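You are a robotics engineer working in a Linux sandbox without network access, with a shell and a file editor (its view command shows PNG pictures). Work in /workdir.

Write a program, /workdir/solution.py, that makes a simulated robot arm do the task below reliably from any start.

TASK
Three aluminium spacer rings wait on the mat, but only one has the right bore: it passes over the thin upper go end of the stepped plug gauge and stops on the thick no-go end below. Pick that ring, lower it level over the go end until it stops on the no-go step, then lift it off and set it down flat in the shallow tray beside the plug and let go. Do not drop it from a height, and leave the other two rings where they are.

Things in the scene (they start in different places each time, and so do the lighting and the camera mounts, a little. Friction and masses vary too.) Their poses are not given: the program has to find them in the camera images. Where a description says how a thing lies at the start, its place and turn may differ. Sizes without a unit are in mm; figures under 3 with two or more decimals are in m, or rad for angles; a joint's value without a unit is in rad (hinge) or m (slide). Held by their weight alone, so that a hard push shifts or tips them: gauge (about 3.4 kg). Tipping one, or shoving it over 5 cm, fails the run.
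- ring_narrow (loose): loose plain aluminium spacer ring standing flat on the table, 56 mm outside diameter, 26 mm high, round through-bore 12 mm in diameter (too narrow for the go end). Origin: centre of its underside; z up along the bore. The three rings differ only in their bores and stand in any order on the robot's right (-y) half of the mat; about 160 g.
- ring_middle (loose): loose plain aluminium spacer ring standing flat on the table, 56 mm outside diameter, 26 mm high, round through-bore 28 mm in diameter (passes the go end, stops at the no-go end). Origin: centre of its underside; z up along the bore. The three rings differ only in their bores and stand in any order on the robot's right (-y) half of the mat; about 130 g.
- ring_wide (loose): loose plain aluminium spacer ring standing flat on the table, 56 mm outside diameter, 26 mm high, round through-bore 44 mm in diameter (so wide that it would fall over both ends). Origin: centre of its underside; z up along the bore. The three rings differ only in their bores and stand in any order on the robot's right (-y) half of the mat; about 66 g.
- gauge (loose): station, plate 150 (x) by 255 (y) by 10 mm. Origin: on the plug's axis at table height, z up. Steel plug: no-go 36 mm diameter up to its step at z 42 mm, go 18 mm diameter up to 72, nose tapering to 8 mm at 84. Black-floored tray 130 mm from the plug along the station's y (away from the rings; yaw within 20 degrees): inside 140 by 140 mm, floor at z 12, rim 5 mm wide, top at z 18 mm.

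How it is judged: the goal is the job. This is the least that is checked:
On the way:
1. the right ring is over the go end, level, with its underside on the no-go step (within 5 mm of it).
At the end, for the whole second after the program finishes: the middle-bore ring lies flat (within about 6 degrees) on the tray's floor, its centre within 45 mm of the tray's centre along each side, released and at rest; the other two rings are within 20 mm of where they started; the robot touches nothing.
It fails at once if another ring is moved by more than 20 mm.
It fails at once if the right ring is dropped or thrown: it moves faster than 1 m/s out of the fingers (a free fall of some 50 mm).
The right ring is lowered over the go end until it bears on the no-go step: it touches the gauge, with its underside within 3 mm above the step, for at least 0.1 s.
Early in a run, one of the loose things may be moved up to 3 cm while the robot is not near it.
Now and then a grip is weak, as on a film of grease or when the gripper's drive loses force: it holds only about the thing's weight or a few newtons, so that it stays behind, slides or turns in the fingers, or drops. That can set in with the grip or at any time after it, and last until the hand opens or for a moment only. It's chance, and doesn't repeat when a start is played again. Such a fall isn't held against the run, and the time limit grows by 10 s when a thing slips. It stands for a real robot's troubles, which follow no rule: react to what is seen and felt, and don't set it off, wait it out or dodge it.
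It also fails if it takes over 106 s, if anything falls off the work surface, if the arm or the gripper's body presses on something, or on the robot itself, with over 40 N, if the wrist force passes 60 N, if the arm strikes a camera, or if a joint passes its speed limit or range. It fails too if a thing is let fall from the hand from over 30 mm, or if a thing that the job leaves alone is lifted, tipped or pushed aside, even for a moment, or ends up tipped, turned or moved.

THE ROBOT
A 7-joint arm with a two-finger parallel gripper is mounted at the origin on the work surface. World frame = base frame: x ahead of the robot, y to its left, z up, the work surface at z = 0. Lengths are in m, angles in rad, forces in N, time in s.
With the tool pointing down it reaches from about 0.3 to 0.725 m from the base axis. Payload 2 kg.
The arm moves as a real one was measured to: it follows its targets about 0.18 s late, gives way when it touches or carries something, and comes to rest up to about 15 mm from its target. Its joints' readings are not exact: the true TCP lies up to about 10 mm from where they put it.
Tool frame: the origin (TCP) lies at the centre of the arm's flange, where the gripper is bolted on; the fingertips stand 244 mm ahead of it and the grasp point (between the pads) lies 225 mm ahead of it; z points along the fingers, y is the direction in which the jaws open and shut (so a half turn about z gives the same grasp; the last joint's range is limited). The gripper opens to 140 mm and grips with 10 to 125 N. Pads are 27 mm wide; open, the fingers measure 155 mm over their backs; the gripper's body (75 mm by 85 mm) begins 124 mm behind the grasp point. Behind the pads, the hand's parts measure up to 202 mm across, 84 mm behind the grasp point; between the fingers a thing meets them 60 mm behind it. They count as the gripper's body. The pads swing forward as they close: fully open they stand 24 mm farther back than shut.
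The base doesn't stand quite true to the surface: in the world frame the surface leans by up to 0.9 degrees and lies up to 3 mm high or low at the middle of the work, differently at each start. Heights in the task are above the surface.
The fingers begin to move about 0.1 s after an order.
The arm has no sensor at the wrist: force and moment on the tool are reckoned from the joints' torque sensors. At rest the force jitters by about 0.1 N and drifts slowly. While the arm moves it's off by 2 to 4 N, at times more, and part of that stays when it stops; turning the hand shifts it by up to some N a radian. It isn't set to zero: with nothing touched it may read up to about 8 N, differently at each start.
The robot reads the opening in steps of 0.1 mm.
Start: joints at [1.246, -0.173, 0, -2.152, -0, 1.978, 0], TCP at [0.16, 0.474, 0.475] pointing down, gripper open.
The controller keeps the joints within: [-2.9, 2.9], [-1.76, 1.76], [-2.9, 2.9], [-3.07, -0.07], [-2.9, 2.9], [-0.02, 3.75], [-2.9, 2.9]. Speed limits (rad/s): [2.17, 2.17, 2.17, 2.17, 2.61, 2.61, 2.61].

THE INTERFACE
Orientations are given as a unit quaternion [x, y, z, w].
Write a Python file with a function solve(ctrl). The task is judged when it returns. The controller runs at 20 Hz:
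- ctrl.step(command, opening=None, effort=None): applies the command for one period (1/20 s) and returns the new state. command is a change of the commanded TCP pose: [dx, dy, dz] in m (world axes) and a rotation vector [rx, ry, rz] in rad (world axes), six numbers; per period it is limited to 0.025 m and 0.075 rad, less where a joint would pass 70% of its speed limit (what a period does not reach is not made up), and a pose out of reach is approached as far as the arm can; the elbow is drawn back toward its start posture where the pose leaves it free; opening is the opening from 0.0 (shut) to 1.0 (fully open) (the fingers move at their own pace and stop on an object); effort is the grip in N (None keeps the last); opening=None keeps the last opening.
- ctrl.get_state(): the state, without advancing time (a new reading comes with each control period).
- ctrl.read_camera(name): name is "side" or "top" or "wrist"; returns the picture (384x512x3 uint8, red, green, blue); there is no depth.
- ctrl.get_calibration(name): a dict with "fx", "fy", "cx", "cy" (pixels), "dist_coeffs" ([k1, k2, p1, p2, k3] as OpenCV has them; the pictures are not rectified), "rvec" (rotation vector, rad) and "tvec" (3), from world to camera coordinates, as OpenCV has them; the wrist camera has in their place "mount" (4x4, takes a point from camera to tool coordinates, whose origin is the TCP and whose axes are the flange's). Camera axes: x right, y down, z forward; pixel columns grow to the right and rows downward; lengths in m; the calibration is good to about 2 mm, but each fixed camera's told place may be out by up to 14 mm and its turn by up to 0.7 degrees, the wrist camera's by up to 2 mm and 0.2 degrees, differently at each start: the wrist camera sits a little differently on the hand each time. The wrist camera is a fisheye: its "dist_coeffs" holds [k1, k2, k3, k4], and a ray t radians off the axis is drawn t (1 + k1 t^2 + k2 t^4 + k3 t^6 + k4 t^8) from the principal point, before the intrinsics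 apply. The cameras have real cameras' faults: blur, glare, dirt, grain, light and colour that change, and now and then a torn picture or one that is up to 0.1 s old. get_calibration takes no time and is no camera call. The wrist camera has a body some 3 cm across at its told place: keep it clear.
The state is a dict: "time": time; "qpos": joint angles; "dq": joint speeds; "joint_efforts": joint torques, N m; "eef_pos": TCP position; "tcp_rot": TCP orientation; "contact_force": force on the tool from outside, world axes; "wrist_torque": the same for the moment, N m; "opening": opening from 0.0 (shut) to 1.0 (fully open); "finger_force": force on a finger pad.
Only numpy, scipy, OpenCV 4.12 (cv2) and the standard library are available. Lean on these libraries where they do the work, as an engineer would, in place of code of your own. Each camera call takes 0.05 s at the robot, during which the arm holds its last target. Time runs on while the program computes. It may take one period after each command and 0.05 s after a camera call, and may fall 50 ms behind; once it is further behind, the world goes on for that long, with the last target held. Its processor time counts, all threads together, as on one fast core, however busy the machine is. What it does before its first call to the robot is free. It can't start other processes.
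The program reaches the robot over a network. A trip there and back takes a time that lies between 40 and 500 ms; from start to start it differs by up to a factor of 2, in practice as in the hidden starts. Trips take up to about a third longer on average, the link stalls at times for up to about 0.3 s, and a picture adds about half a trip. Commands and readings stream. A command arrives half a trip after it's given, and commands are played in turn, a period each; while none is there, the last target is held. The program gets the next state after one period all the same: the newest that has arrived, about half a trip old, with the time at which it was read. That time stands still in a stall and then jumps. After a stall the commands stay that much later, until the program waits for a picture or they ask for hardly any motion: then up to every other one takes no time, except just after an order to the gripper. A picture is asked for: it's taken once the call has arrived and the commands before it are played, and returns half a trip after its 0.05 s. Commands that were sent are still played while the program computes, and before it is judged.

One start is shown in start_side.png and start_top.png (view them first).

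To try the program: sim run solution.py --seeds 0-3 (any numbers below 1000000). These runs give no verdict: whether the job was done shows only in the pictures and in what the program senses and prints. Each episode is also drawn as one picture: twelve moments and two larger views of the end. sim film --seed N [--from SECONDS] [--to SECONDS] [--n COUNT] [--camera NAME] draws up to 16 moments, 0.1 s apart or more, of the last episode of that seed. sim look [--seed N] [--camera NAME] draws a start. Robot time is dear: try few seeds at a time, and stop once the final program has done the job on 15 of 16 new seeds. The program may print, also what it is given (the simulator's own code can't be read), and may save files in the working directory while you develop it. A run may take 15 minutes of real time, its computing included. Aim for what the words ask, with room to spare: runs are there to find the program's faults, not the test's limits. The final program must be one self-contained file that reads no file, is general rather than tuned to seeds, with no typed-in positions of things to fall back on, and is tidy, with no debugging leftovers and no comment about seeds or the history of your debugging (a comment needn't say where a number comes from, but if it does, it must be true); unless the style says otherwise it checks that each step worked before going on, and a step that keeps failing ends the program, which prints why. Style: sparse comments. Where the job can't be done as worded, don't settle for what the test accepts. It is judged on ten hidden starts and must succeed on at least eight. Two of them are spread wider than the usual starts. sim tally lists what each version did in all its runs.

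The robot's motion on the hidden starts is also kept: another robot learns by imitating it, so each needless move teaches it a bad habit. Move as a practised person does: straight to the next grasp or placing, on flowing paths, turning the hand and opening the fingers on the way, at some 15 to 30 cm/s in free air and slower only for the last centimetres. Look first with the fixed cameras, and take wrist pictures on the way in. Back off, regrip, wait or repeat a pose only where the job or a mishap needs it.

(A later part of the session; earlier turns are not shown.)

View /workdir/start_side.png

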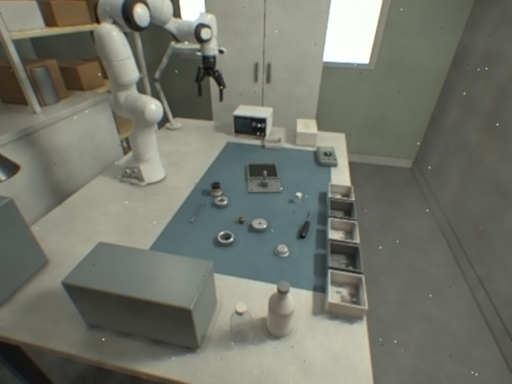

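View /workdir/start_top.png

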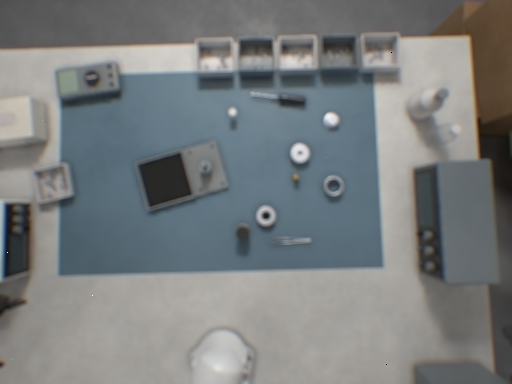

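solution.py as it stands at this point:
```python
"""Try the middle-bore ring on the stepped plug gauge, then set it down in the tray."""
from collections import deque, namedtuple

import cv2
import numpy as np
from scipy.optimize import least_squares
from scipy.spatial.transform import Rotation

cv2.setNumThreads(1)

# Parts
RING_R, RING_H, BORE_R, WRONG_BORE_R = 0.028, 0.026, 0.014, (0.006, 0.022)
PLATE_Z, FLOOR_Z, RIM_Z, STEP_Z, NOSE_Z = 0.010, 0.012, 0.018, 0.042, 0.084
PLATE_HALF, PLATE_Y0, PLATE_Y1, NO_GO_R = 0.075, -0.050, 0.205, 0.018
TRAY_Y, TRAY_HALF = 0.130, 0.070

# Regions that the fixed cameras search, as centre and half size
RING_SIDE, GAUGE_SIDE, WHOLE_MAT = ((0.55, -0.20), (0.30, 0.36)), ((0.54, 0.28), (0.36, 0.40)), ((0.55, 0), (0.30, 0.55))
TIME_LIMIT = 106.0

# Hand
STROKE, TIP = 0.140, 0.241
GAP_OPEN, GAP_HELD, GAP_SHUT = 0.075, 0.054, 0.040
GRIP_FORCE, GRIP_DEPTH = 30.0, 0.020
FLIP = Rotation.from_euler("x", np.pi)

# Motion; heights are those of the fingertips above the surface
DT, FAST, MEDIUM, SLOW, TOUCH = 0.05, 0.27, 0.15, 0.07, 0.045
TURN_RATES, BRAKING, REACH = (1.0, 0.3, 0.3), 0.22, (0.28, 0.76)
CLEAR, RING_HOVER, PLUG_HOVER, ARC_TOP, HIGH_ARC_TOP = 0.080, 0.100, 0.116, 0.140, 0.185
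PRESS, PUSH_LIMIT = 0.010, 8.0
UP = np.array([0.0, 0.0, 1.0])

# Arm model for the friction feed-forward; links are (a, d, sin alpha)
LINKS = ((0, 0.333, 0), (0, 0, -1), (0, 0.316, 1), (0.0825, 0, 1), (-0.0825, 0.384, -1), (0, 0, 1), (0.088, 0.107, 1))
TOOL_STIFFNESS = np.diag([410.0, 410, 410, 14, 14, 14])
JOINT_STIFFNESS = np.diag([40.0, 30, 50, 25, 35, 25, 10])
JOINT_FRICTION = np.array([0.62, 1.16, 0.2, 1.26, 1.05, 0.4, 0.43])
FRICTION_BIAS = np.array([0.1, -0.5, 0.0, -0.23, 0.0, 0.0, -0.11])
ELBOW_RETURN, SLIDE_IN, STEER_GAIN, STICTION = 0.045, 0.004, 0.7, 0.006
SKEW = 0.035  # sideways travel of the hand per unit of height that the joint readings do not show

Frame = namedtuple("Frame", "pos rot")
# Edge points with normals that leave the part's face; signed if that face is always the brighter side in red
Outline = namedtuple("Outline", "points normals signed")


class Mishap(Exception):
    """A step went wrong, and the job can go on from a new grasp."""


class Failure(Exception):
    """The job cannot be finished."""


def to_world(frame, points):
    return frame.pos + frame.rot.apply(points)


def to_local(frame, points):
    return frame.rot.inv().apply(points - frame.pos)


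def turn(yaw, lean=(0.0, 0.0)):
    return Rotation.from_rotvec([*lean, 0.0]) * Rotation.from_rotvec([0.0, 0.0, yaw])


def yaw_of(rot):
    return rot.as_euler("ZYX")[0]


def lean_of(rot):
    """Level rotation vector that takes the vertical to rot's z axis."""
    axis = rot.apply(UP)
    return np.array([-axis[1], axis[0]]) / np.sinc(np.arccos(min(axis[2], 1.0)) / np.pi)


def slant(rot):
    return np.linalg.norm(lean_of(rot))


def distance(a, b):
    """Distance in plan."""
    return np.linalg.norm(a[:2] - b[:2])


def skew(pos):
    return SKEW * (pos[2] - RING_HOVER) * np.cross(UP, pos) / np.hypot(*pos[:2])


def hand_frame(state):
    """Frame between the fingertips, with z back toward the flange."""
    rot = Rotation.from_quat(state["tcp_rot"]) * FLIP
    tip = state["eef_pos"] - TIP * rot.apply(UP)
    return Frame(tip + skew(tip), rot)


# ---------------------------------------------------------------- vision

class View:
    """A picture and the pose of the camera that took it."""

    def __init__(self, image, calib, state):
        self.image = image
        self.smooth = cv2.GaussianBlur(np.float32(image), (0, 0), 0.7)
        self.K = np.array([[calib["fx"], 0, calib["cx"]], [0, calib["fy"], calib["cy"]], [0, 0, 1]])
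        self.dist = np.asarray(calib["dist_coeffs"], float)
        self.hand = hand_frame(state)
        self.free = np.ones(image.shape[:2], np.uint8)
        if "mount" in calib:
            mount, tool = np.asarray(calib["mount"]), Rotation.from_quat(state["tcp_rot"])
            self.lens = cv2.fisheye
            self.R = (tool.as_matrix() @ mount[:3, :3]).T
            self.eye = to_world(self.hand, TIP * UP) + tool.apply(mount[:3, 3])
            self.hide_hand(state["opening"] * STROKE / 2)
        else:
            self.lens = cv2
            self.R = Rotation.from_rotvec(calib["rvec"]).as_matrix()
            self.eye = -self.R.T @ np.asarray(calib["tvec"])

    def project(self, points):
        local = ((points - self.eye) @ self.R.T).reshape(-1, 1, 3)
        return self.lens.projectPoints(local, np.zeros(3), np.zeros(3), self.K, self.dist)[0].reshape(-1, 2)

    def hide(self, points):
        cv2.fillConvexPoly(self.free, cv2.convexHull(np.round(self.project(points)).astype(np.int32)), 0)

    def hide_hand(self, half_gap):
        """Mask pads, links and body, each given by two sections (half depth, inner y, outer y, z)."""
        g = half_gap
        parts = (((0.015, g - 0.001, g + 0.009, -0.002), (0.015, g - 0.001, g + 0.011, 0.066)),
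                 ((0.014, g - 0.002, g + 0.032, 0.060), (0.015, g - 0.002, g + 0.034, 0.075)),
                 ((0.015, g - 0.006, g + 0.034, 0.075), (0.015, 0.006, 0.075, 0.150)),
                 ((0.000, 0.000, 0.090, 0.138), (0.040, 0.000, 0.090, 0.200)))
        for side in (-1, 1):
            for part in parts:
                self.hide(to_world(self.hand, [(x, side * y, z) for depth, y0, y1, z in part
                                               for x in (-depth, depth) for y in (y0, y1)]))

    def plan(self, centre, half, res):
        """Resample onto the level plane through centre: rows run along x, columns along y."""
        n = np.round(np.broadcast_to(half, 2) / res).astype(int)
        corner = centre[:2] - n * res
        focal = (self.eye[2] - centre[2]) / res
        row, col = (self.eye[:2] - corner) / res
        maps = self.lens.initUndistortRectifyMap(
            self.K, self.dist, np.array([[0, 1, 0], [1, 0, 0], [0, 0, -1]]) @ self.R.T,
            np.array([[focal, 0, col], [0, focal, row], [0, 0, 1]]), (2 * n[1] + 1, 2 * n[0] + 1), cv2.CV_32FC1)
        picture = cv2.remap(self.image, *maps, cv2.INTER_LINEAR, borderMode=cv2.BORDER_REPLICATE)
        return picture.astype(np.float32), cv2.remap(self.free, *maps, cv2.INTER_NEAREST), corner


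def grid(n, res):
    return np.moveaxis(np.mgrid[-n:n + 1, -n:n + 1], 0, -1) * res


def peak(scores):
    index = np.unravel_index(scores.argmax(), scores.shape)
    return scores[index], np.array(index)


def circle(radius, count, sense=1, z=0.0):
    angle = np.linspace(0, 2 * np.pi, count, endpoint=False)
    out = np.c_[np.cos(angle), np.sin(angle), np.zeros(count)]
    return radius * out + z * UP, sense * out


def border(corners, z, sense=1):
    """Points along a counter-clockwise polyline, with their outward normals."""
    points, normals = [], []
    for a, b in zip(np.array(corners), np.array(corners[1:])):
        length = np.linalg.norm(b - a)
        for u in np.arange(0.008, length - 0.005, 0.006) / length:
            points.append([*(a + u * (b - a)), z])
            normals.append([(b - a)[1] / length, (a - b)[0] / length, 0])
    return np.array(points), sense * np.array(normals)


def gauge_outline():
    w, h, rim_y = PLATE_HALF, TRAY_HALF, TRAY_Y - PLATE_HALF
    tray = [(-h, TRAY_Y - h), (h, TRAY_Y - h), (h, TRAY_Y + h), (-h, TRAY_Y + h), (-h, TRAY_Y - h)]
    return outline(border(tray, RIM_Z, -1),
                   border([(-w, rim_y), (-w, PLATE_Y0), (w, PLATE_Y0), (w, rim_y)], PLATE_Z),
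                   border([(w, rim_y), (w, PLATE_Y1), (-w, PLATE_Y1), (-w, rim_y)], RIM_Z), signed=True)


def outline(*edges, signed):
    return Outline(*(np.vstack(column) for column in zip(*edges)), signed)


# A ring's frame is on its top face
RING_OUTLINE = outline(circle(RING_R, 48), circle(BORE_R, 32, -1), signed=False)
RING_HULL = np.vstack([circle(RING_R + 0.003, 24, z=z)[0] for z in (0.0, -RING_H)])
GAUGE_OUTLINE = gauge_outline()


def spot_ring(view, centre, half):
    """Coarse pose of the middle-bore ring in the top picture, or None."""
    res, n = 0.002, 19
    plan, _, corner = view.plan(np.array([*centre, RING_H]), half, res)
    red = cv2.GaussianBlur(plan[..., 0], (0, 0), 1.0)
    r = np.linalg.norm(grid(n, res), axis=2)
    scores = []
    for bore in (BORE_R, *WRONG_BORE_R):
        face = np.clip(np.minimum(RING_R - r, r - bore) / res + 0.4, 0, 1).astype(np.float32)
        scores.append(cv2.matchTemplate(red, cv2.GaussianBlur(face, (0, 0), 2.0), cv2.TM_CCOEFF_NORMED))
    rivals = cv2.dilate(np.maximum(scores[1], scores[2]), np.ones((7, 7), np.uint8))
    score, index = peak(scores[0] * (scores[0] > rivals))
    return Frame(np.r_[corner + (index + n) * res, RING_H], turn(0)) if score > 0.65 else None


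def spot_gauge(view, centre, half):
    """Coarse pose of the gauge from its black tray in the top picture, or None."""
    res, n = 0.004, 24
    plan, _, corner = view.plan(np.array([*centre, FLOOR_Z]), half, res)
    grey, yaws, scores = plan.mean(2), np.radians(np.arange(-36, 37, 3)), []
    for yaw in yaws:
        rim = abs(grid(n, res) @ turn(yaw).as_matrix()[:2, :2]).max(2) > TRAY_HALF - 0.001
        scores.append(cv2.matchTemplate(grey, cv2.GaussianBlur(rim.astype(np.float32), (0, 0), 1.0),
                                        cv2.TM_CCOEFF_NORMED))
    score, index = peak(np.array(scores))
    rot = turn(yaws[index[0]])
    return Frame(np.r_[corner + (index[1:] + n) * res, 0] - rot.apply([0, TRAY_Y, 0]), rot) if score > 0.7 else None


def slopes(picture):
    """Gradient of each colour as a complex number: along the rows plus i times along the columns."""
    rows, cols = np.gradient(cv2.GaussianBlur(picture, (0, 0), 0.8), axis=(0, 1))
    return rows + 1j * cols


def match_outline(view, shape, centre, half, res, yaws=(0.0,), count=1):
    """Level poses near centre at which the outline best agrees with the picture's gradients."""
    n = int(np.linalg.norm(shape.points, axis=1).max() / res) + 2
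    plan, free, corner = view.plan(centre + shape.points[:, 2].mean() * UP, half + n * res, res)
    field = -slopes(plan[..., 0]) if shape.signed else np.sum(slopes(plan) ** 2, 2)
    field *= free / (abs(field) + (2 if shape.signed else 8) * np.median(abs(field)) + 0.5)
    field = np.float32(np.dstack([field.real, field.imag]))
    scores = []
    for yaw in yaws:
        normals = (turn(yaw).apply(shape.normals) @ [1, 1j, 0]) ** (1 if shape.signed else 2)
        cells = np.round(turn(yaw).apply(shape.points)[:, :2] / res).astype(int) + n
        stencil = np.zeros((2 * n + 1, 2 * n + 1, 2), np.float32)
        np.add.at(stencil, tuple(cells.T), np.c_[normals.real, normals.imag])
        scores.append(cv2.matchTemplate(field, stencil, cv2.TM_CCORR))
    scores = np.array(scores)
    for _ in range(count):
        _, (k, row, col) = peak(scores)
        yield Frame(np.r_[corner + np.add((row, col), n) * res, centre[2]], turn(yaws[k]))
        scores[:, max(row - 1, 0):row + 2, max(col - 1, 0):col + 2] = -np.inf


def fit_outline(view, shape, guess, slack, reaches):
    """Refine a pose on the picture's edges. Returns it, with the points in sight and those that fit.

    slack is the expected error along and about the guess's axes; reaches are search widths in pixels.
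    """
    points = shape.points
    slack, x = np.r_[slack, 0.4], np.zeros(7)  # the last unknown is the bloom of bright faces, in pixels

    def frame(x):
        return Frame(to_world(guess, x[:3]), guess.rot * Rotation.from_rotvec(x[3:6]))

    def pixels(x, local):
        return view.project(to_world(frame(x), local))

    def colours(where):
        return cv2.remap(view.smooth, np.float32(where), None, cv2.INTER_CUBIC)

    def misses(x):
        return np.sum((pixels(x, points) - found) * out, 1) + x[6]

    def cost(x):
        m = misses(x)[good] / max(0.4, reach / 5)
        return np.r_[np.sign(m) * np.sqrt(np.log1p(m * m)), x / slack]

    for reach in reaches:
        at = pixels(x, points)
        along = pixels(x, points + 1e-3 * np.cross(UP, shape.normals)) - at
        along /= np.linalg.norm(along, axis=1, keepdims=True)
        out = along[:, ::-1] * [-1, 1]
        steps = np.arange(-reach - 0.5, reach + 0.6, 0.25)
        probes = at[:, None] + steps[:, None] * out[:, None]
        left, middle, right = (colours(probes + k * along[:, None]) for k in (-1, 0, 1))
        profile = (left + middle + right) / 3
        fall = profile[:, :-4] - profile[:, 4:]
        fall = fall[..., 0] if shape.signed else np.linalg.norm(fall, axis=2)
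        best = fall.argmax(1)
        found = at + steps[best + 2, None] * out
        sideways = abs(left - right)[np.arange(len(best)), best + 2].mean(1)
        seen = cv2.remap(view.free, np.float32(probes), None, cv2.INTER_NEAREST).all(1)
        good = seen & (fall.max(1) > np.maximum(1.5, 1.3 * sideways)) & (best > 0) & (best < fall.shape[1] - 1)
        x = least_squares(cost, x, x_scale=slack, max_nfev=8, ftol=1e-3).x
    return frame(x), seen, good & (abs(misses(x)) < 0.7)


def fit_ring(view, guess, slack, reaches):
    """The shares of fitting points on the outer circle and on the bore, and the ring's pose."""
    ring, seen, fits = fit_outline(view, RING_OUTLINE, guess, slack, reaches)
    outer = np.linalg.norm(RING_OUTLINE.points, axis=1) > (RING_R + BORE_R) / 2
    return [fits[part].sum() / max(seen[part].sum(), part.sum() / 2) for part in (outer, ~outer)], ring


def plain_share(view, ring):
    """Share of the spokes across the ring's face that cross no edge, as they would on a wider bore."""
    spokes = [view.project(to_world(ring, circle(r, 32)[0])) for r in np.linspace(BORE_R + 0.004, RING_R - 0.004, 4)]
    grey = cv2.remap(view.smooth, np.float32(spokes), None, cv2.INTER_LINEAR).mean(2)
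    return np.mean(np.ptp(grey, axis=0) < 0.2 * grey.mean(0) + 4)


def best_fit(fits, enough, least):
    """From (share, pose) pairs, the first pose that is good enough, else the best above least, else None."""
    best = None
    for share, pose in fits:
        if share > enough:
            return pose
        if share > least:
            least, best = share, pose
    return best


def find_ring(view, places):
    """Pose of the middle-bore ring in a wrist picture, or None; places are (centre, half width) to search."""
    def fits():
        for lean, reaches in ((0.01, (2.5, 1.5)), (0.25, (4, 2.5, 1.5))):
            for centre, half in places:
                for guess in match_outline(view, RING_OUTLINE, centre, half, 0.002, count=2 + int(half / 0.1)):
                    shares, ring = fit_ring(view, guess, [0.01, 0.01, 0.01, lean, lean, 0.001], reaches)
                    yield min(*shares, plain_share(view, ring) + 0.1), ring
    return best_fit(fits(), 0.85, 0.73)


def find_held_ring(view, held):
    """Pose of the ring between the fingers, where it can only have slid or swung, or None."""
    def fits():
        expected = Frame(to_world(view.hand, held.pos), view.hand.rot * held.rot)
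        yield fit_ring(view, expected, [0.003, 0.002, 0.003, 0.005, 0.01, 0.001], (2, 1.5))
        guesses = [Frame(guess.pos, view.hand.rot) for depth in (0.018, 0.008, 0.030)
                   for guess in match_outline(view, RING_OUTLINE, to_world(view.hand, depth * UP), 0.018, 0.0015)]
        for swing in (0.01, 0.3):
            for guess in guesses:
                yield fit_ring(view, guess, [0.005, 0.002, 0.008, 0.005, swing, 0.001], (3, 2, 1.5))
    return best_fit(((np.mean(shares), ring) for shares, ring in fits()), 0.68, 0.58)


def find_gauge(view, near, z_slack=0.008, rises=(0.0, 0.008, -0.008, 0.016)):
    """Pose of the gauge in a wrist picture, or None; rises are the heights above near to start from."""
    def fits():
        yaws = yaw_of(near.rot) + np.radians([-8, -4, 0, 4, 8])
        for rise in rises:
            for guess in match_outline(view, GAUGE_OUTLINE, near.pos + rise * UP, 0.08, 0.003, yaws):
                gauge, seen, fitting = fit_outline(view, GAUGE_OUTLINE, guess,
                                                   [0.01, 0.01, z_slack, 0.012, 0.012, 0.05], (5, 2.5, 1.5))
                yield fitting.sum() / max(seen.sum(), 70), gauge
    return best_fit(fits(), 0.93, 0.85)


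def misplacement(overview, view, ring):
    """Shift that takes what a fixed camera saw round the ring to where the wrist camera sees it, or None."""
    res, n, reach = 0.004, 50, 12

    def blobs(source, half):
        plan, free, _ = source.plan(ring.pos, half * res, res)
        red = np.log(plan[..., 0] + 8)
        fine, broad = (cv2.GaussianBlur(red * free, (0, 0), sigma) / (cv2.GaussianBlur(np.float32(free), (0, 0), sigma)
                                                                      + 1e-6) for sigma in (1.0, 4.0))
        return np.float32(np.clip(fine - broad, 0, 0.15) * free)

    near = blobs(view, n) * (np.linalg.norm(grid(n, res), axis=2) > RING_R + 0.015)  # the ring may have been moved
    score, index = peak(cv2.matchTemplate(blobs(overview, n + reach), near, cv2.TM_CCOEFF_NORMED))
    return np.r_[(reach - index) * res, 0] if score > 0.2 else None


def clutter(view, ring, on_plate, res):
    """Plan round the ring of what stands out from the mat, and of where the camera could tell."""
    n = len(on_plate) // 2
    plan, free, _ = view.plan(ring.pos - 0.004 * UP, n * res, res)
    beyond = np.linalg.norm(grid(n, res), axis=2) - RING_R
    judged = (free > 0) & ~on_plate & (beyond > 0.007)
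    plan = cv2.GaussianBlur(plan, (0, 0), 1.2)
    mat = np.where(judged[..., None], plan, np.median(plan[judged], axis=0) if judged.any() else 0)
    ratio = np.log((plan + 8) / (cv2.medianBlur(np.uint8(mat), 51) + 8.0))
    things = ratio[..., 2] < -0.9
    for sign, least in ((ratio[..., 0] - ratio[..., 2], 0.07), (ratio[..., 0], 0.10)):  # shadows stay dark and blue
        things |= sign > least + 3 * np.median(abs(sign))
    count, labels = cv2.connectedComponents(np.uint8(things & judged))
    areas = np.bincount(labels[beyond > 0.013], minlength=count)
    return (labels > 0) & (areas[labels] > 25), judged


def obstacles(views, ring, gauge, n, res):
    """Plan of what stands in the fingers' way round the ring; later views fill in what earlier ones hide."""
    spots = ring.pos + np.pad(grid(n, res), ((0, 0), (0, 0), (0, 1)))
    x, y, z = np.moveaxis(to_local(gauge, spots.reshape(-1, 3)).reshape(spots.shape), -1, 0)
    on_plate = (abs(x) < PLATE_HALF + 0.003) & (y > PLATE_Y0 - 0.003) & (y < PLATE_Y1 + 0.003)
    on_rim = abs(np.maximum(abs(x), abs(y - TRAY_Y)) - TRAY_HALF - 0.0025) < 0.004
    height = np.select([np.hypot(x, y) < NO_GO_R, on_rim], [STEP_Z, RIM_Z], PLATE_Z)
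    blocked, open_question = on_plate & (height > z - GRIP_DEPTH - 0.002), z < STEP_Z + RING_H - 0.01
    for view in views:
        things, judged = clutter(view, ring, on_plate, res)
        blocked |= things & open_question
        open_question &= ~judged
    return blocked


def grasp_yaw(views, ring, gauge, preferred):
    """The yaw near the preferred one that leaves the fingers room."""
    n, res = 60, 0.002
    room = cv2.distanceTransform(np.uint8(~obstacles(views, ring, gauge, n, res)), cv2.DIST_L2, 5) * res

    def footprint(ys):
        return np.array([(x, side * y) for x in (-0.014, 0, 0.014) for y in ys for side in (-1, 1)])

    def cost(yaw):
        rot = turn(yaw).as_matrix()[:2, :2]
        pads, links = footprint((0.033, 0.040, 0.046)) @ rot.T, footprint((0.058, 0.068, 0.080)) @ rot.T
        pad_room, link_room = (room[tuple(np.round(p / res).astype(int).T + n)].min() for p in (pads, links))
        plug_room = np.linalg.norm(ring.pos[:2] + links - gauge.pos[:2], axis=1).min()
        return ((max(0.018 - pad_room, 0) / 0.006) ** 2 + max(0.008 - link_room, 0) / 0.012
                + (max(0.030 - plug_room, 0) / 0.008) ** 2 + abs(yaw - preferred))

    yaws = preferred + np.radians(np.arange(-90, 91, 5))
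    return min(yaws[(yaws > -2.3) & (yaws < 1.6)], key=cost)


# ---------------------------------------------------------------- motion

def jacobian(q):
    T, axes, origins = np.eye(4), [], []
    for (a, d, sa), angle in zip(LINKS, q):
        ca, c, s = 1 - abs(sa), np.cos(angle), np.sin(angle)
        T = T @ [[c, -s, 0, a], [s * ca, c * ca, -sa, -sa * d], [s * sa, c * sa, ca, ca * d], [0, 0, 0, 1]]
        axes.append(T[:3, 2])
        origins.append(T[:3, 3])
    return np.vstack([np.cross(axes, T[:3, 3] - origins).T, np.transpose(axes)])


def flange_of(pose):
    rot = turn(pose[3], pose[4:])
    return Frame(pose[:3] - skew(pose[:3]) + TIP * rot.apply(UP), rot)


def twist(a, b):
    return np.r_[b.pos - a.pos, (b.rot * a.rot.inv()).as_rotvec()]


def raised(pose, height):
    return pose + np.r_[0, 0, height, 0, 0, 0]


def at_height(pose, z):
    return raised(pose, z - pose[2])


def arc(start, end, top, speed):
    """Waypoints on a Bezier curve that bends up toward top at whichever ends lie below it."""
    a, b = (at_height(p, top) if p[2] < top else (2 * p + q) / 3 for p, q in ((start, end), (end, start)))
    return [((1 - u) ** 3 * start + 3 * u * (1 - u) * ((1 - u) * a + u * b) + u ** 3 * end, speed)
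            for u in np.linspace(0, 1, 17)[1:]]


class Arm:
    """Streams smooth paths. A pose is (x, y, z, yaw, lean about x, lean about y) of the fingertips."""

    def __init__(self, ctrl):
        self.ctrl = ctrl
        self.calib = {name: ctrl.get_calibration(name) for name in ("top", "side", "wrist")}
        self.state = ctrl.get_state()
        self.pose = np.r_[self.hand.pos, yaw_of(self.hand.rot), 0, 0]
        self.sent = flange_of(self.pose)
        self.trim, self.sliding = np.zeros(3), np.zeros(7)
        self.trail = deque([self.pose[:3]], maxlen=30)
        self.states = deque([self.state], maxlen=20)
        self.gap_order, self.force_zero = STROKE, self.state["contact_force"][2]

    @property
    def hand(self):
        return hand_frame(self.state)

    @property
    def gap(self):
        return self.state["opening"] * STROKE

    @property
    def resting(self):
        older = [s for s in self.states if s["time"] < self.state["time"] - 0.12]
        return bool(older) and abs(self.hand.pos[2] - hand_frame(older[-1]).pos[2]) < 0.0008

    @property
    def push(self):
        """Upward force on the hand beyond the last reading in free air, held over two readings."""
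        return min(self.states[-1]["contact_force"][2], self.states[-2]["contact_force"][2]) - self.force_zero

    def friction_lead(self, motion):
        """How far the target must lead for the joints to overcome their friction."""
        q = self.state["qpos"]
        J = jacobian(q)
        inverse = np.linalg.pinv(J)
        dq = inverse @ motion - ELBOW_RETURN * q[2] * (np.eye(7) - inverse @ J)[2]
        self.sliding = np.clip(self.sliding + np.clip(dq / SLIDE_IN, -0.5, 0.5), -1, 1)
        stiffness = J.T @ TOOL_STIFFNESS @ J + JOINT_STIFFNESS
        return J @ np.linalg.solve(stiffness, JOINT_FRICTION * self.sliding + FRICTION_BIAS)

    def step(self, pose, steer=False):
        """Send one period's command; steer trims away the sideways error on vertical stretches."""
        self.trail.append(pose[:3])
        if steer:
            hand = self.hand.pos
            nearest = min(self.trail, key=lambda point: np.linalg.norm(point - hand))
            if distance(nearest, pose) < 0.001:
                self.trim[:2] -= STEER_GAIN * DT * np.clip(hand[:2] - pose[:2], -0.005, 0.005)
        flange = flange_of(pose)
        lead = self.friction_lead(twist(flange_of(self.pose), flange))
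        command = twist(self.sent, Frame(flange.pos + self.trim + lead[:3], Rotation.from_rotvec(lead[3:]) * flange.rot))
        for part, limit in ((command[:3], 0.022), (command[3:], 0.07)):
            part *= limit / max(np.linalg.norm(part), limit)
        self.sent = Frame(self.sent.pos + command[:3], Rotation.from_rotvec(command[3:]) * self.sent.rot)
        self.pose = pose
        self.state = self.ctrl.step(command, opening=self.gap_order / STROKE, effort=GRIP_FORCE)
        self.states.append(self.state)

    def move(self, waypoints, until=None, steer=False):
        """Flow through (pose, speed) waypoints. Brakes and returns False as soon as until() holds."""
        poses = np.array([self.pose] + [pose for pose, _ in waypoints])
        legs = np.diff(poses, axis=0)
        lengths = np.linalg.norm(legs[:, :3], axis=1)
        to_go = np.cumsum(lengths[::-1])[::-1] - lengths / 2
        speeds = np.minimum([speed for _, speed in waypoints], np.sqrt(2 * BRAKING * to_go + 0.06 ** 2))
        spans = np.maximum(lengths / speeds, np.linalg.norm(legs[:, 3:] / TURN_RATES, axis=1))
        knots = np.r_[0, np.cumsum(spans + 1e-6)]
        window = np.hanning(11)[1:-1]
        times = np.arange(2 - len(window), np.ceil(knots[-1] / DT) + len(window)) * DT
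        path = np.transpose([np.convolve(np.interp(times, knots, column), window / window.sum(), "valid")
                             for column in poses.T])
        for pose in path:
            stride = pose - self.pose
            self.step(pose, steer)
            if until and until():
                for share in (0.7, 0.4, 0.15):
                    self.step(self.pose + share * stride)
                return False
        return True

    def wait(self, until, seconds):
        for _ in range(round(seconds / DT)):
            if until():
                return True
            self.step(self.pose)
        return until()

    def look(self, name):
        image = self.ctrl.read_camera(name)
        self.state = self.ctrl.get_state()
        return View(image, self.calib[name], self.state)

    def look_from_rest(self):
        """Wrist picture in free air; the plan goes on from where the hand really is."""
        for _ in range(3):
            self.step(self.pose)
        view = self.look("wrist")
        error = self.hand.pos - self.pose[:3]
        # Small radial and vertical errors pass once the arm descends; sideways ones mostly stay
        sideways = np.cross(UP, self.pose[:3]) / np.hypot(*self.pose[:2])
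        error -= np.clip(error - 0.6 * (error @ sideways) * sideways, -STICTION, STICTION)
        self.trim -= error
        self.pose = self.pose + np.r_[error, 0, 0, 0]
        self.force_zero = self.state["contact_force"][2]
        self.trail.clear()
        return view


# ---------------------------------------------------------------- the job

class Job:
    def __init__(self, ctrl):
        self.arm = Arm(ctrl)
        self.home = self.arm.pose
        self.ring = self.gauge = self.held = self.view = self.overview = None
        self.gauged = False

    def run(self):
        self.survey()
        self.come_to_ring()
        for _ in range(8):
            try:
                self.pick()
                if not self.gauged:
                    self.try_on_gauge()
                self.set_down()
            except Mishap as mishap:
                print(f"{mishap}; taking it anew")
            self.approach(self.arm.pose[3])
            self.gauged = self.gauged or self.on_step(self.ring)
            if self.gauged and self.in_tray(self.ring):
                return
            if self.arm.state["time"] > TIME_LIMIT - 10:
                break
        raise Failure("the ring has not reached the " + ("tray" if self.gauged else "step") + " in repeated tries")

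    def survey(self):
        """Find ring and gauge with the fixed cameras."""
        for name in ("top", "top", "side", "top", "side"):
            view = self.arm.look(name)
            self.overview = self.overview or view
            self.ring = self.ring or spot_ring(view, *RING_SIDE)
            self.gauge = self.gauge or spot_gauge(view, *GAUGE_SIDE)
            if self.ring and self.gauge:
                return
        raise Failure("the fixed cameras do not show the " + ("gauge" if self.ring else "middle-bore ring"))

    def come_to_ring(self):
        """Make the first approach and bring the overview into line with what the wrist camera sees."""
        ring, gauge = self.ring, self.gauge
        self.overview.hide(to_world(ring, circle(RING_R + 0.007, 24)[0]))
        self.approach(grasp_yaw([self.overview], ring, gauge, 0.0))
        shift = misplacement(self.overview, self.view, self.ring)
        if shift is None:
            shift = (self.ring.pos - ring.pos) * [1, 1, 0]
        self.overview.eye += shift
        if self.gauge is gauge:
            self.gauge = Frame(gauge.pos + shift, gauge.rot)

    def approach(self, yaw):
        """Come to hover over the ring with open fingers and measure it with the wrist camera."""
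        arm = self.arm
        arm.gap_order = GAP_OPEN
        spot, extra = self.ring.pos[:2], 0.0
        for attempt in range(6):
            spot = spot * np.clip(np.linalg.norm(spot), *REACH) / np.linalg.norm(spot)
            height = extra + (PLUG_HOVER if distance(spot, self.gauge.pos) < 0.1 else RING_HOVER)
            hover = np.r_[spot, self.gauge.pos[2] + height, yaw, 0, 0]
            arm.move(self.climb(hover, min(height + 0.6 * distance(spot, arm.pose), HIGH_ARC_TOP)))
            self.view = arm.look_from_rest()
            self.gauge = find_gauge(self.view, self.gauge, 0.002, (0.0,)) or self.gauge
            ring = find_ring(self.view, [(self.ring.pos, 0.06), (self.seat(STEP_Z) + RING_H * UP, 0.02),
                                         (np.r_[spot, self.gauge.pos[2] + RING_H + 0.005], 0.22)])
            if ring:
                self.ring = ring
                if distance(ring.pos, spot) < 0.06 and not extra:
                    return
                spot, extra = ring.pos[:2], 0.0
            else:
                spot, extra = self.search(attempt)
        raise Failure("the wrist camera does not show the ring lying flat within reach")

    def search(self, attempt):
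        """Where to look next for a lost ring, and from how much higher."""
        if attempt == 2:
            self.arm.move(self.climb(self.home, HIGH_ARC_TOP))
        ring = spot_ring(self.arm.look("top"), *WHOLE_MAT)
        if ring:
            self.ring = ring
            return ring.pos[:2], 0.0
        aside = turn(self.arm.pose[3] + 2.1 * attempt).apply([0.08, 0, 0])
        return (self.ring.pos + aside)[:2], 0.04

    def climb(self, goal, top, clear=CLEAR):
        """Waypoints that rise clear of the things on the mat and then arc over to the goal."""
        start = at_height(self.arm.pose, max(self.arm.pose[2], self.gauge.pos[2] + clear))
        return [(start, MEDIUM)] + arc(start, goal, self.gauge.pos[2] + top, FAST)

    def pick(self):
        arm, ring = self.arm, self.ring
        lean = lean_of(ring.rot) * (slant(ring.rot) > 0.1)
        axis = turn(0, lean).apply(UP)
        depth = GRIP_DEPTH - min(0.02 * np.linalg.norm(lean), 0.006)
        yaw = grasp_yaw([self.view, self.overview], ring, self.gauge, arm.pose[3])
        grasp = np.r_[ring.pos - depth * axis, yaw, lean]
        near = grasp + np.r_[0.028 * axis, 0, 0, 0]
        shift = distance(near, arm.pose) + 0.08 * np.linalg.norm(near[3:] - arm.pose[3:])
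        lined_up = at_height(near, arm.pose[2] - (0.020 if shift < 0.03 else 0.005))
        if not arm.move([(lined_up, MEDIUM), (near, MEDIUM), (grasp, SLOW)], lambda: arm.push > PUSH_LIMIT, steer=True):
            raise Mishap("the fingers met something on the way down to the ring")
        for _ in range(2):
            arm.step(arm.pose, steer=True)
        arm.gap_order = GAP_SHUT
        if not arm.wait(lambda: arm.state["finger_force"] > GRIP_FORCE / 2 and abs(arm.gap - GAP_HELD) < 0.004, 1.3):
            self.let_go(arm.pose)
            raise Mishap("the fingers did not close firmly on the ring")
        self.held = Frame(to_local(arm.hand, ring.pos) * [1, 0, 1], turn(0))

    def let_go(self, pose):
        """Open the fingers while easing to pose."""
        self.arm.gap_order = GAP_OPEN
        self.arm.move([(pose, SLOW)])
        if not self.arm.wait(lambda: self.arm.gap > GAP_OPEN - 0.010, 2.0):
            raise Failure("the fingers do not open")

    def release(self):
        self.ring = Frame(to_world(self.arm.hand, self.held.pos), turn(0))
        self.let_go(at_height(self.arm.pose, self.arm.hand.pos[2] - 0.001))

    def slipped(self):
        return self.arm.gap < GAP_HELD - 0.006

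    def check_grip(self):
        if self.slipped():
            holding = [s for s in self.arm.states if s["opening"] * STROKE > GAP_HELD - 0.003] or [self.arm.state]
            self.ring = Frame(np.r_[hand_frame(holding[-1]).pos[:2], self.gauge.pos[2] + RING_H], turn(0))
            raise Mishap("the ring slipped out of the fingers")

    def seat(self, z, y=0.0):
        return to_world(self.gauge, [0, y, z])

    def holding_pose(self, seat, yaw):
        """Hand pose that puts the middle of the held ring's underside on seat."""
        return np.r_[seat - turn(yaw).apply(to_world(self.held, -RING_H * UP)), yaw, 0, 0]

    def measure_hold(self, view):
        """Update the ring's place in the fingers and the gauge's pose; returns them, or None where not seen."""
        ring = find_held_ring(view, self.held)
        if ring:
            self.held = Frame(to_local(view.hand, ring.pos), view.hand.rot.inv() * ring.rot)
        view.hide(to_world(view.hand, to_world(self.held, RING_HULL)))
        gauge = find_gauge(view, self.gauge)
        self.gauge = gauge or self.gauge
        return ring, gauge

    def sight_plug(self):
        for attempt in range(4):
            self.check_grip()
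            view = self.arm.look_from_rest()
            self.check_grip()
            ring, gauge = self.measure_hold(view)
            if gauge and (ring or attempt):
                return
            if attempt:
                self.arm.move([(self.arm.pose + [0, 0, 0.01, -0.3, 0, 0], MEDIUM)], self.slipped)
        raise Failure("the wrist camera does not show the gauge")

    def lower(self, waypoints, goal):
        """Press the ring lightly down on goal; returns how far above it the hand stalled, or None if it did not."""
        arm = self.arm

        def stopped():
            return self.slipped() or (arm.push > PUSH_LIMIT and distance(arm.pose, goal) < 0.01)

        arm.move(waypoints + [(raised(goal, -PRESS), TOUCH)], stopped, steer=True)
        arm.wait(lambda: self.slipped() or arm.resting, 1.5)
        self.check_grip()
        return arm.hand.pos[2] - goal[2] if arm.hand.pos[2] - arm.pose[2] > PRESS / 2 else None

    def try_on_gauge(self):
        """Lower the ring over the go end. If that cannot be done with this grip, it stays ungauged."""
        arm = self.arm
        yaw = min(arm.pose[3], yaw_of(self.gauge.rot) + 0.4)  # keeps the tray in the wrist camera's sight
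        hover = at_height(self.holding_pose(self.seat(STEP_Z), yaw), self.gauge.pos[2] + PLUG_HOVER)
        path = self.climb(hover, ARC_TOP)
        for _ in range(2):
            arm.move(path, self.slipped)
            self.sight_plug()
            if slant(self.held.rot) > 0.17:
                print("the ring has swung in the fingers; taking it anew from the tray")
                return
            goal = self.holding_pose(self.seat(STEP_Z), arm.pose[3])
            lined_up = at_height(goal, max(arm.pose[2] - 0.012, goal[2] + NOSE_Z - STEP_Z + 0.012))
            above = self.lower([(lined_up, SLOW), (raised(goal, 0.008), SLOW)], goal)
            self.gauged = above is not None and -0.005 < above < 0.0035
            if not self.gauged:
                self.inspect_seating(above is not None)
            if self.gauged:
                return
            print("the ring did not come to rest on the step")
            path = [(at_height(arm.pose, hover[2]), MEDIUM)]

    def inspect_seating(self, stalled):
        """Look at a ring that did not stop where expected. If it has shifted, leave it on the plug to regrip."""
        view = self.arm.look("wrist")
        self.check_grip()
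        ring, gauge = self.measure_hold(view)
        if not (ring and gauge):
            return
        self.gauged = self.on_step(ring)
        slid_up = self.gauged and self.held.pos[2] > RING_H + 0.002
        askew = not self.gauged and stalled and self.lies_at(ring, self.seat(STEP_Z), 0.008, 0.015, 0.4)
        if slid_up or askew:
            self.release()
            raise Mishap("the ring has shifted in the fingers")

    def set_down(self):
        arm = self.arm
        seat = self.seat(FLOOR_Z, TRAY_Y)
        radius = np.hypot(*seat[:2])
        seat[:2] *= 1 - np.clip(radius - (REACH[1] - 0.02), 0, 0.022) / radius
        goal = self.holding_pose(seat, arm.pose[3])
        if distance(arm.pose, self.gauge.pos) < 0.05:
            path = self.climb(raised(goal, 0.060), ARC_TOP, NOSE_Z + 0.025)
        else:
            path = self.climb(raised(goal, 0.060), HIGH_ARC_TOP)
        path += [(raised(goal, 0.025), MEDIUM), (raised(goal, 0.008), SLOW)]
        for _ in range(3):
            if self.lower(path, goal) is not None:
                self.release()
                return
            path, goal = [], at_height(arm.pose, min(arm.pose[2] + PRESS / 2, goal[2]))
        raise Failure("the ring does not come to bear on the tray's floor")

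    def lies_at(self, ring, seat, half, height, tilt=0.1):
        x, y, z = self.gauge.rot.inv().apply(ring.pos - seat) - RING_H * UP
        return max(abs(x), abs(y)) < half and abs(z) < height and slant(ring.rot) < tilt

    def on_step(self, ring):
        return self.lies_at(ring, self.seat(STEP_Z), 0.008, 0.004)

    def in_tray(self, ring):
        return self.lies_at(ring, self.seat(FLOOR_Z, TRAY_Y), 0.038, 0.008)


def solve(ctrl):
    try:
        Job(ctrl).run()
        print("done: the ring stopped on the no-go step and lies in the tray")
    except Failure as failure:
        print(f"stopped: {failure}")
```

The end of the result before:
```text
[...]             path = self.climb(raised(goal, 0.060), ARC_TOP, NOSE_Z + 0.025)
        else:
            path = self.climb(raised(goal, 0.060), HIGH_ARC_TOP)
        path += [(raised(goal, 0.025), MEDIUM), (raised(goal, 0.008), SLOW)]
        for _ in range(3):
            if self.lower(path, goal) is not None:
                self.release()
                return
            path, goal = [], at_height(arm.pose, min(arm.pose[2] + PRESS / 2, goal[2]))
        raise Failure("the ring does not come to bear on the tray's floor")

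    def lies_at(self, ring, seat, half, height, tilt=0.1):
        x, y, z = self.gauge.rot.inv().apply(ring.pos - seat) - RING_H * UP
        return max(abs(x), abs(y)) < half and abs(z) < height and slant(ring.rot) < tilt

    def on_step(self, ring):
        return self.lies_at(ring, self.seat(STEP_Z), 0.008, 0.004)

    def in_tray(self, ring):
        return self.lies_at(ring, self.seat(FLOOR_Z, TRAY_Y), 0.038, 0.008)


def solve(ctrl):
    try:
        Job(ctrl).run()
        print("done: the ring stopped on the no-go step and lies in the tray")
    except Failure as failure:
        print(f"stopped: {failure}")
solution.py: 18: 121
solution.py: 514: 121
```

```bash
cd /workdir; python3 - <<'E'
s=open('solution.py').read()
def rep(a,b,n=1):
    global s
    assert s.count(a)==n,(s.count(a),a); s=s.replace(a,b)
a=s.index("# Regions that"); b=s.index("Frame = namedtuple")
s=s[:a]+'''# Regions that the fixed cameras search, as centre and half size
RING_SIDE = (0.55, -0.20), (0.30, 0.36)
GAUGE_SIDE = (0.54, 0.28), (0.36, 0.40)
WHOLE_MAT = (0.55, 0.0), (0.30, 0.55)

# Hand
STROKE, TIP = 0.140, 0.241
GAP_OPEN, GAP_HELD, GAP_SHUT = 0.075, 0.054, 0.040
GRIP_FORCE, GRIP_DEPTH = 30.0, 0.020
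FLIP = Rotation.from_euler("x", np.pi)
UP = np.array([0.0, 0.0, 1.0])

# Motion; heights are those of the fingertips above the surface
DT, TIME_LIMIT = 0.05, 106.0
FAST, MEDIUM, SLOW, TOUCH = 0.27, 0.15, 0.07, 0.045
TURN_RATES, BRAKING = (1.0, 0.3, 0.3), 0.22
REACH, YAW_RANGE = (0.28, 0.76), (-1.9, 1.6)
CLEAR, RING_HOVER, PLUG_HOVER, ARC_TOP, HIGH_ARC_TOP = 0.080, 0.100, 0.120, 0.142, 0.185
PRESS, PUSH_LIMIT = 0.010, 8.0

# Arm model; links are (a, d, sin alpha)
LINKS = ((0, 0.333, 0), (0, 0, -1), (0, 0.316, 1), (0.0825, 0, 1), (-0.0825, 0.384, -1), (0, 0, 1), (0.088, 0.107, 1))
TOOL_STIFFNESS = np.diag([410.0, 410, 410, 14, 14, 14])
JOINT_STIFFNESS = np.diag([40.0, 30, 50, 25, 35, 25, 10])
JOINT_FRICTION = np.array([0.62, 1.16, 0.2, 1.26, 1.05, 0.4, 0.43])
FRICTION_BIAS = np.array([0.1, -0.5, 0.0, -0.23, 0.0, 0.0, -0.11])
ELBOW_RETURN, SLIDE_IN, STEER_GAIN, STICTION = 0.045, 0.004, 0.7, 0.006
SKEW = 0.035  # sideways travel of the hand per unit of height that the joint readings do not show

'''+s[b:]
rep("""    yaws = preferred + np.radians(np.arange(-90, 91, 5))
    return min(yaws[(yaws > -2.3) & (yaws < 1.6)], key=cost)""","""    yaws = preferred + np.radians(np.arange(-180, 181, 5))
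    return min(yaws[(yaws > YAW_RANGE[0]) & (yaws < YAW_RANGE[1])], key=cost)""")
rep("""        command = twist(self.sent, Frame(flange.pos + self.trim + lead[:3], Rotation.from_rotvec(lead[3:]) * flange.rot))
""","""        target = Frame(flange.pos + self.trim + lead[:3], Rotation.from_rotvec(lead[3:]) * flange.rot)
        command = twist(self.sent, target)
""")
rep("    def run(self):\n",'''    @property
    def level(self):
        """Height of the surface for clearances, erring on the high side."""
        return max(self.gauge.pos[2], 0.0)

    def run(self):
''')
rep("np.r_[spot, self.gauge.pos[2] + height, yaw","np.r_[spot, self.level + height, yaw")
rep("np.r_[spot, self.gauge.pos[2] + RING_H + 0.005]","np.r_[spot, self.level + RING_H + 0.005]")
rep("self.gauge.pos[2] + clear","self.level + clear"); rep("self.gauge.pos[2] + top","self.level + top")
rep("self.gauge.pos[2] + RING_H], turn","self.level + RING_H], turn"); rep("self.gauge.pos[2] + PLUG_HOVER","self.level + PLUG_HOVER")
rep("in the top picture, or None","in a fixed camera's picture, or None",2)
rep("Share of the spokes across the ring's face that cross no edge, as they would on a wider bore.","Share of the spokes across the ring's face that cross no edge; it is low on a wider bore.")
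rep("    def pick(self):\n",'    def pick(self):\n        """Descend round the ring, along its axis if it leans on something, and grip it."""\n')
rep("    def sight_plug(self):\n",'    def sight_plug(self):\n        """Measure ring and gauge from the hover. An unseen ring is taken to sit as it was gripped."""\n')
open('solution.py','w').write(s)
E
awk 'length>120{print FNR": "length}' solution.py; sed -n 335,515p solution.py; sim run solution.py --seeds 100-103
```

```text

def find_held_ring(view, held):
    """Pose of the ring between the fingers, where it can only have slid or swung, or None."""
    def fits():
        expected = Frame(to_world(view.hand, held.pos), view.hand.rot * held.rot)
        yield fit_ring(view, expected, [0.003, 0.002, 0.003, 0.005, 0.01, 0.001], (2, 1.5))
        guesses = [Frame(guess.pos, view.hand.rot) for depth in (0.018, 0.008, 0.030)
                   for guess in match_outline(view, RING_OUTLINE, to_world(view.hand, depth * UP), 0.018, 0.0015)]
        for swing in (0.01, 0.3):
            for guess in guesses:
                yield fit_ring(view, guess, [0.005, 0.002, 0.008, 0.005, swing, 0.001], (3, 2, 1.5))
    return best_fit(((np.mean(shares), ring) for shares, ring in fits()), 0.68, 0.58)


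def find_gauge(view, near, z_slack=0.008, rises=(0.0, 0.008, -0.008, 0.016)):
    """Pose of the gauge in a wrist picture, or None; rises are the heights above near to start from."""
    def fits():
        yaws = yaw_of(near.rot) + np.radians([-8, -4, 0, 4, 8])
        for rise in rises:
            for guess in match_outline(view, GAUGE_OUTLINE, near.pos + rise * UP, 0.08, 0.003, yaws):
                gauge, seen, fitting = fit_outline(view, GAUGE_OUTLINE, guess,
                                                   [0.01, 0.01, z_slack, 0.012, 0.012, 0.05], (5, 2.5, 1.5))
                yield fitting.sum() / max(seen.sum(), 70), gauge
    return best_fit(fits(), 0.93, 0.85)


def misplacement(overview, view, ring):
    """Shift that takes what a fixed camera saw round the ring to where the wrist camera sees it, or None."""
    res, n, reach = 0.004, 50, 12

    def blobs(source, half):
        plan, free, _ = source.plan(ring.pos, half * res, res)
        red = np.log(plan[..., 0] + 8)
        fine, broad = (cv2.GaussianBlur(red * free, (0, 0), sigma) / (cv2.GaussianBlur(np.float32(free), (0, 0), sigma)
                                                                      + 1e-6) for sigma in (1.0, 4.0))
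        return np.float32(np.clip(fine - broad, 0, 0.15) * free)

    near = blobs(view, n) * (np.linalg.norm(grid(n, res), axis=2) > RING_R + 0.015)  # the ring may have been moved
    score, index = peak(cv2.matchTemplate(blobs(overview, n + reach), near, cv2.TM_CCOEFF_NORMED))
    return np.r_[(reach - index) * res, 0] if score > 0.2 else None


def clutter(view, ring, on_plate, res):
    """Plan round the ring of what stands out from the mat, and of where the camera could tell."""
    n = len(on_plate) // 2
    plan, free, _ = view.plan(ring.pos - 0.004 * UP, n * res, res)
    beyond = np.linalg.norm(grid(n, res), axis=2) - RING_R
    judged = (free > 0) & ~on_plate & (beyond > 0.007)
    plan = cv2.GaussianBlur(plan, (0, 0), 1.2)
    mat = np.where(judged[..., None], plan, np.median(plan[judged], axis=0) if judged.any() else 0)
    ratio = np.log((plan + 8) / (cv2.medianBlur(np.uint8(mat), 51) + 8.0))
    things = ratio[..., 2] < -0.9
    for sign, least in ((ratio[..., 0] - ratio[..., 2], 0.07), (ratio[..., 0], 0.10)):  # shadows stay dark and blue
        things |= sign > least + 3 * np.median(abs(sign))
    count, labels = cv2.connectedComponents(np.uint8(things & judged))
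    areas = np.bincount(labels[beyond > 0.013], minlength=count)
    return (labels > 0) & (areas[labels] > 25), judged


def obstacles(views, ring, gauge, n, res):
    """Plan of what stands in the fingers' way round the ring; later views fill in what earlier ones hide."""
    spots = ring.pos + np.pad(grid(n, res), ((0, 0), (0, 0), (0, 1)))
    x, y, z = np.moveaxis(to_local(gauge, spots.reshape(-1, 3)).reshape(spots.shape), -1, 0)
    on_plate = (abs(x) < PLATE_HALF + 0.003) & (y > PLATE_Y0 - 0.003) & (y < PLATE_Y1 + 0.003)
    on_rim = abs(np.maximum(abs(x), abs(y - TRAY_Y)) - TRAY_HALF - 0.0025) < 0.004
    height = np.select([np.hypot(x, y) < NO_GO_R, on_rim], [STEP_Z, RIM_Z], PLATE_Z)
    blocked, open_question = on_plate & (height > z - GRIP_DEPTH - 0.002), z < STEP_Z + RING_H - 0.01
    for view in views:
        things, judged = clutter(view, ring, on_plate, res)
        blocked |= things & open_question
        open_question &= ~judged
    return blocked


def grasp_yaw(views, ring, gauge, preferred):
    """The yaw near the preferred one that leaves the fingers room."""
    n, res = 60, 0.002
    room = cv2.distanceTransform(np.uint8(~obstacles(views, ring, gauge, n, res)), cv2.DIST_L2, 5) * res

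    def footprint(ys):
        return np.array([(x, side * y) for x in (-0.014, 0, 0.014) for y in ys for side in (-1, 1)])

    def cost(yaw):
        rot = turn(yaw).as_matrix()[:2, :2]
        pads, links = footprint((0.033, 0.040, 0.046)) @ rot.T, footprint((0.058, 0.068, 0.080)) @ rot.T
        pad_room, link_room = (room[tuple(np.round(p / res).astype(int).T + n)].min() for p in (pads, links))
        plug_room = np.linalg.norm(ring.pos[:2] + links - gauge.pos[:2], axis=1).min()
        return ((max(0.018 - pad_room, 0) / 0.006) ** 2 + max(0.008 - link_room, 0) / 0.012
                + (max(0.030 - plug_room, 0) / 0.008) ** 2 + abs(yaw - preferred))

    yaws = preferred + np.radians(np.arange(-180, 181, 5))
    return min(yaws[(yaws > YAW_RANGE[0]) & (yaws < YAW_RANGE[1])], key=cost)


# ---------------------------------------------------------------- motion

def jacobian(q):
    T, axes, origins = np.eye(4), [], []
    for (a, d, sa), angle in zip(LINKS, q):
        ca, c, s = 1 - abs(sa), np.cos(angle), np.sin(angle)
        T = T @ [[c, -s, 0, a], [s * ca, c * ca, -sa, -sa * d], [s * sa, c * sa, ca, ca * d], [0, 0, 0, 1]]
        axes.append(T[:3, 2])
        origins.append(T[:3, 3])
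    return np.vstack([np.cross(axes, T[:3, 3] - origins).T, np.transpose(axes)])


def flange_of(pose):
    rot = turn(pose[3], pose[4:])
    return Frame(pose[:3] - skew(pose[:3]) + TIP * rot.apply(UP), rot)


def twist(a, b):
    return np.r_[b.pos - a.pos, (b.rot * a.rot.inv()).as_rotvec()]


def raised(pose, height):
    return pose + np.r_[0, 0, height, 0, 0, 0]


def at_height(pose, z):
    return raised(pose, z - pose[2])


def arc(start, end, top, speed):
    """Waypoints on a Bezier curve that bends up toward top at whichever ends lie below it."""
    a, b = (at_height(p, top) if p[2] < top else (2 * p + q) / 3 for p, q in ((start, end), (end, start)))
    return [((1 - u) ** 3 * start + 3 * u * (1 - u) * ((1 - u) * a + u * b) + u ** 3 * end, speed)
            for u in np.linspace(0, 1, 17)[1:]]


class Arm:
    """Streams smooth paths. A pose is (x, y, z, yaw, lean about x, lean about y) of the fingertips."""

    def __init__(self, ctrl):
        self.ctrl = ctrl
        self.calib = {name: ctrl.get_calibration(name) for name in ("top", "side", "wrist")}
        self.state = ctrl.get_state()
        self.pose = np.r_[self.hand.pos, yaw_of(self.hand.rot), 0, 0]
        self.sent = flange_of(self.pose)
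        self.trim, self.sliding = np.zeros(3), np.zeros(7)
        self.trail = deque([self.pose[:3]], maxlen=30)
        self.states = deque([self.state], maxlen=20)
        self.gap_order, self.force_zero = STROKE, self.state["contact_force"][2]

    @property
    def hand(self):
        return hand_frame(self.state)

    @property
    def gap(self):
        return self.state["opening"] * STROKE

    @property
    def resting(self):
        older = [s for s in self.states if s["time"] < self.state["time"] - 0.12]
        return bool(older) and abs(self.hand.pos[2] - hand_frame(older[-1]).pos[2]) < 0.0008

    @property
    def push(self):
        """Upward force on the hand beyond the last reading in free air, held over two readings."""
        return min(self.states[-1]["contact_force"][2], self.states[-2]["contact_force"][2]) - self.force_zero

    def friction_lead(self, motion):
        """How far the target must lead for the joints to overcome their friction."""
        q = self.state["qpos"]
        J = jacobian(q)
        inverse = np.linalg.pinv(J)
        dq = inverse @ motion - ELBOW_RETURN * q[2] * (np.eye(7) - inverse @ J)[2]
        self.sliding = np.clip(self.sliding + np.clip(dq / SLIDE_IN, -0.5, 0.5), -1, 1)
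        stiffness = J.T @ TOOL_STIFFNESS @ J + JOINT_STIFFNESS
        return J @ np.linalg.solve(stiffness, JOINT_FRICTION * self.sliding + FRICTION_BIAS)

    def step(self, pose, steer=False):
        """Send one period's command; steer trims away the sideways error on vertical stretches."""
        self.trail.append(pose[:3])
        if steer:
            hand = self.hand.pos
            nearest = min(self.trail, key=lambda point: np.linalg.norm(point - hand))
            if distance(nearest, pose) < 0.001:
                self.trim[:2] -= STEER_GAIN * DT * np.clip(hand[:2] - pose[:2], -0.005, 0.005)
        flange = flange_of(pose)
seed 100: ran (19.72 s, 0.33 s of it while the program computed)
  peaks (forces smoothed over 0.04 s; joint_speed as a share of its limit): {'wrist_N': 13.48, 'joint_speed': 0.32}
  printed:
    done: the ring stopped on the no-go step and lies in the tray
seed 101: ran (17.83 s, 0.31 s of it while the program computed)
  peaks (forces smoothed over 0.04 s; joint_speed as a share of its limit): {'wrist_N': 16.07, 'joint_speed': 0.27}
  printed:
    done: the ring stopped on the no-go step and lies in the tray
seed 102: ran (19.17 s, 0.35 s of it while the program computed)
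  peaks (forces smoothed over 0.04 s; joint_speed as a share of its limit): {'wrist_N': 12.88, 'joint_speed': 0.38}
  printed:
    done: the ring stopped on the no-go step and lies in the tray
seed 103: ran (19.11 s, 0.42 s of it while the program computed)
  peaks (forces smoothed over 0.04 s; joint_speed as a share of its limit): {'wrist_N': 10.47, 'joint_speed': 0.27}
  printed:
    done: the ring stopped on the no-go step and lies in the tray
seed 100 drawn, picture: /workdir/pics/film_40_100.png
seed 101 drawn, picture: /workdir/pics/film_40_101.png
seed 102 drawn, picture: /workdir/pics/film_40_102.png
seed 103 drawn, picture: /workdir/pics/film_40_103.png
4 run
```

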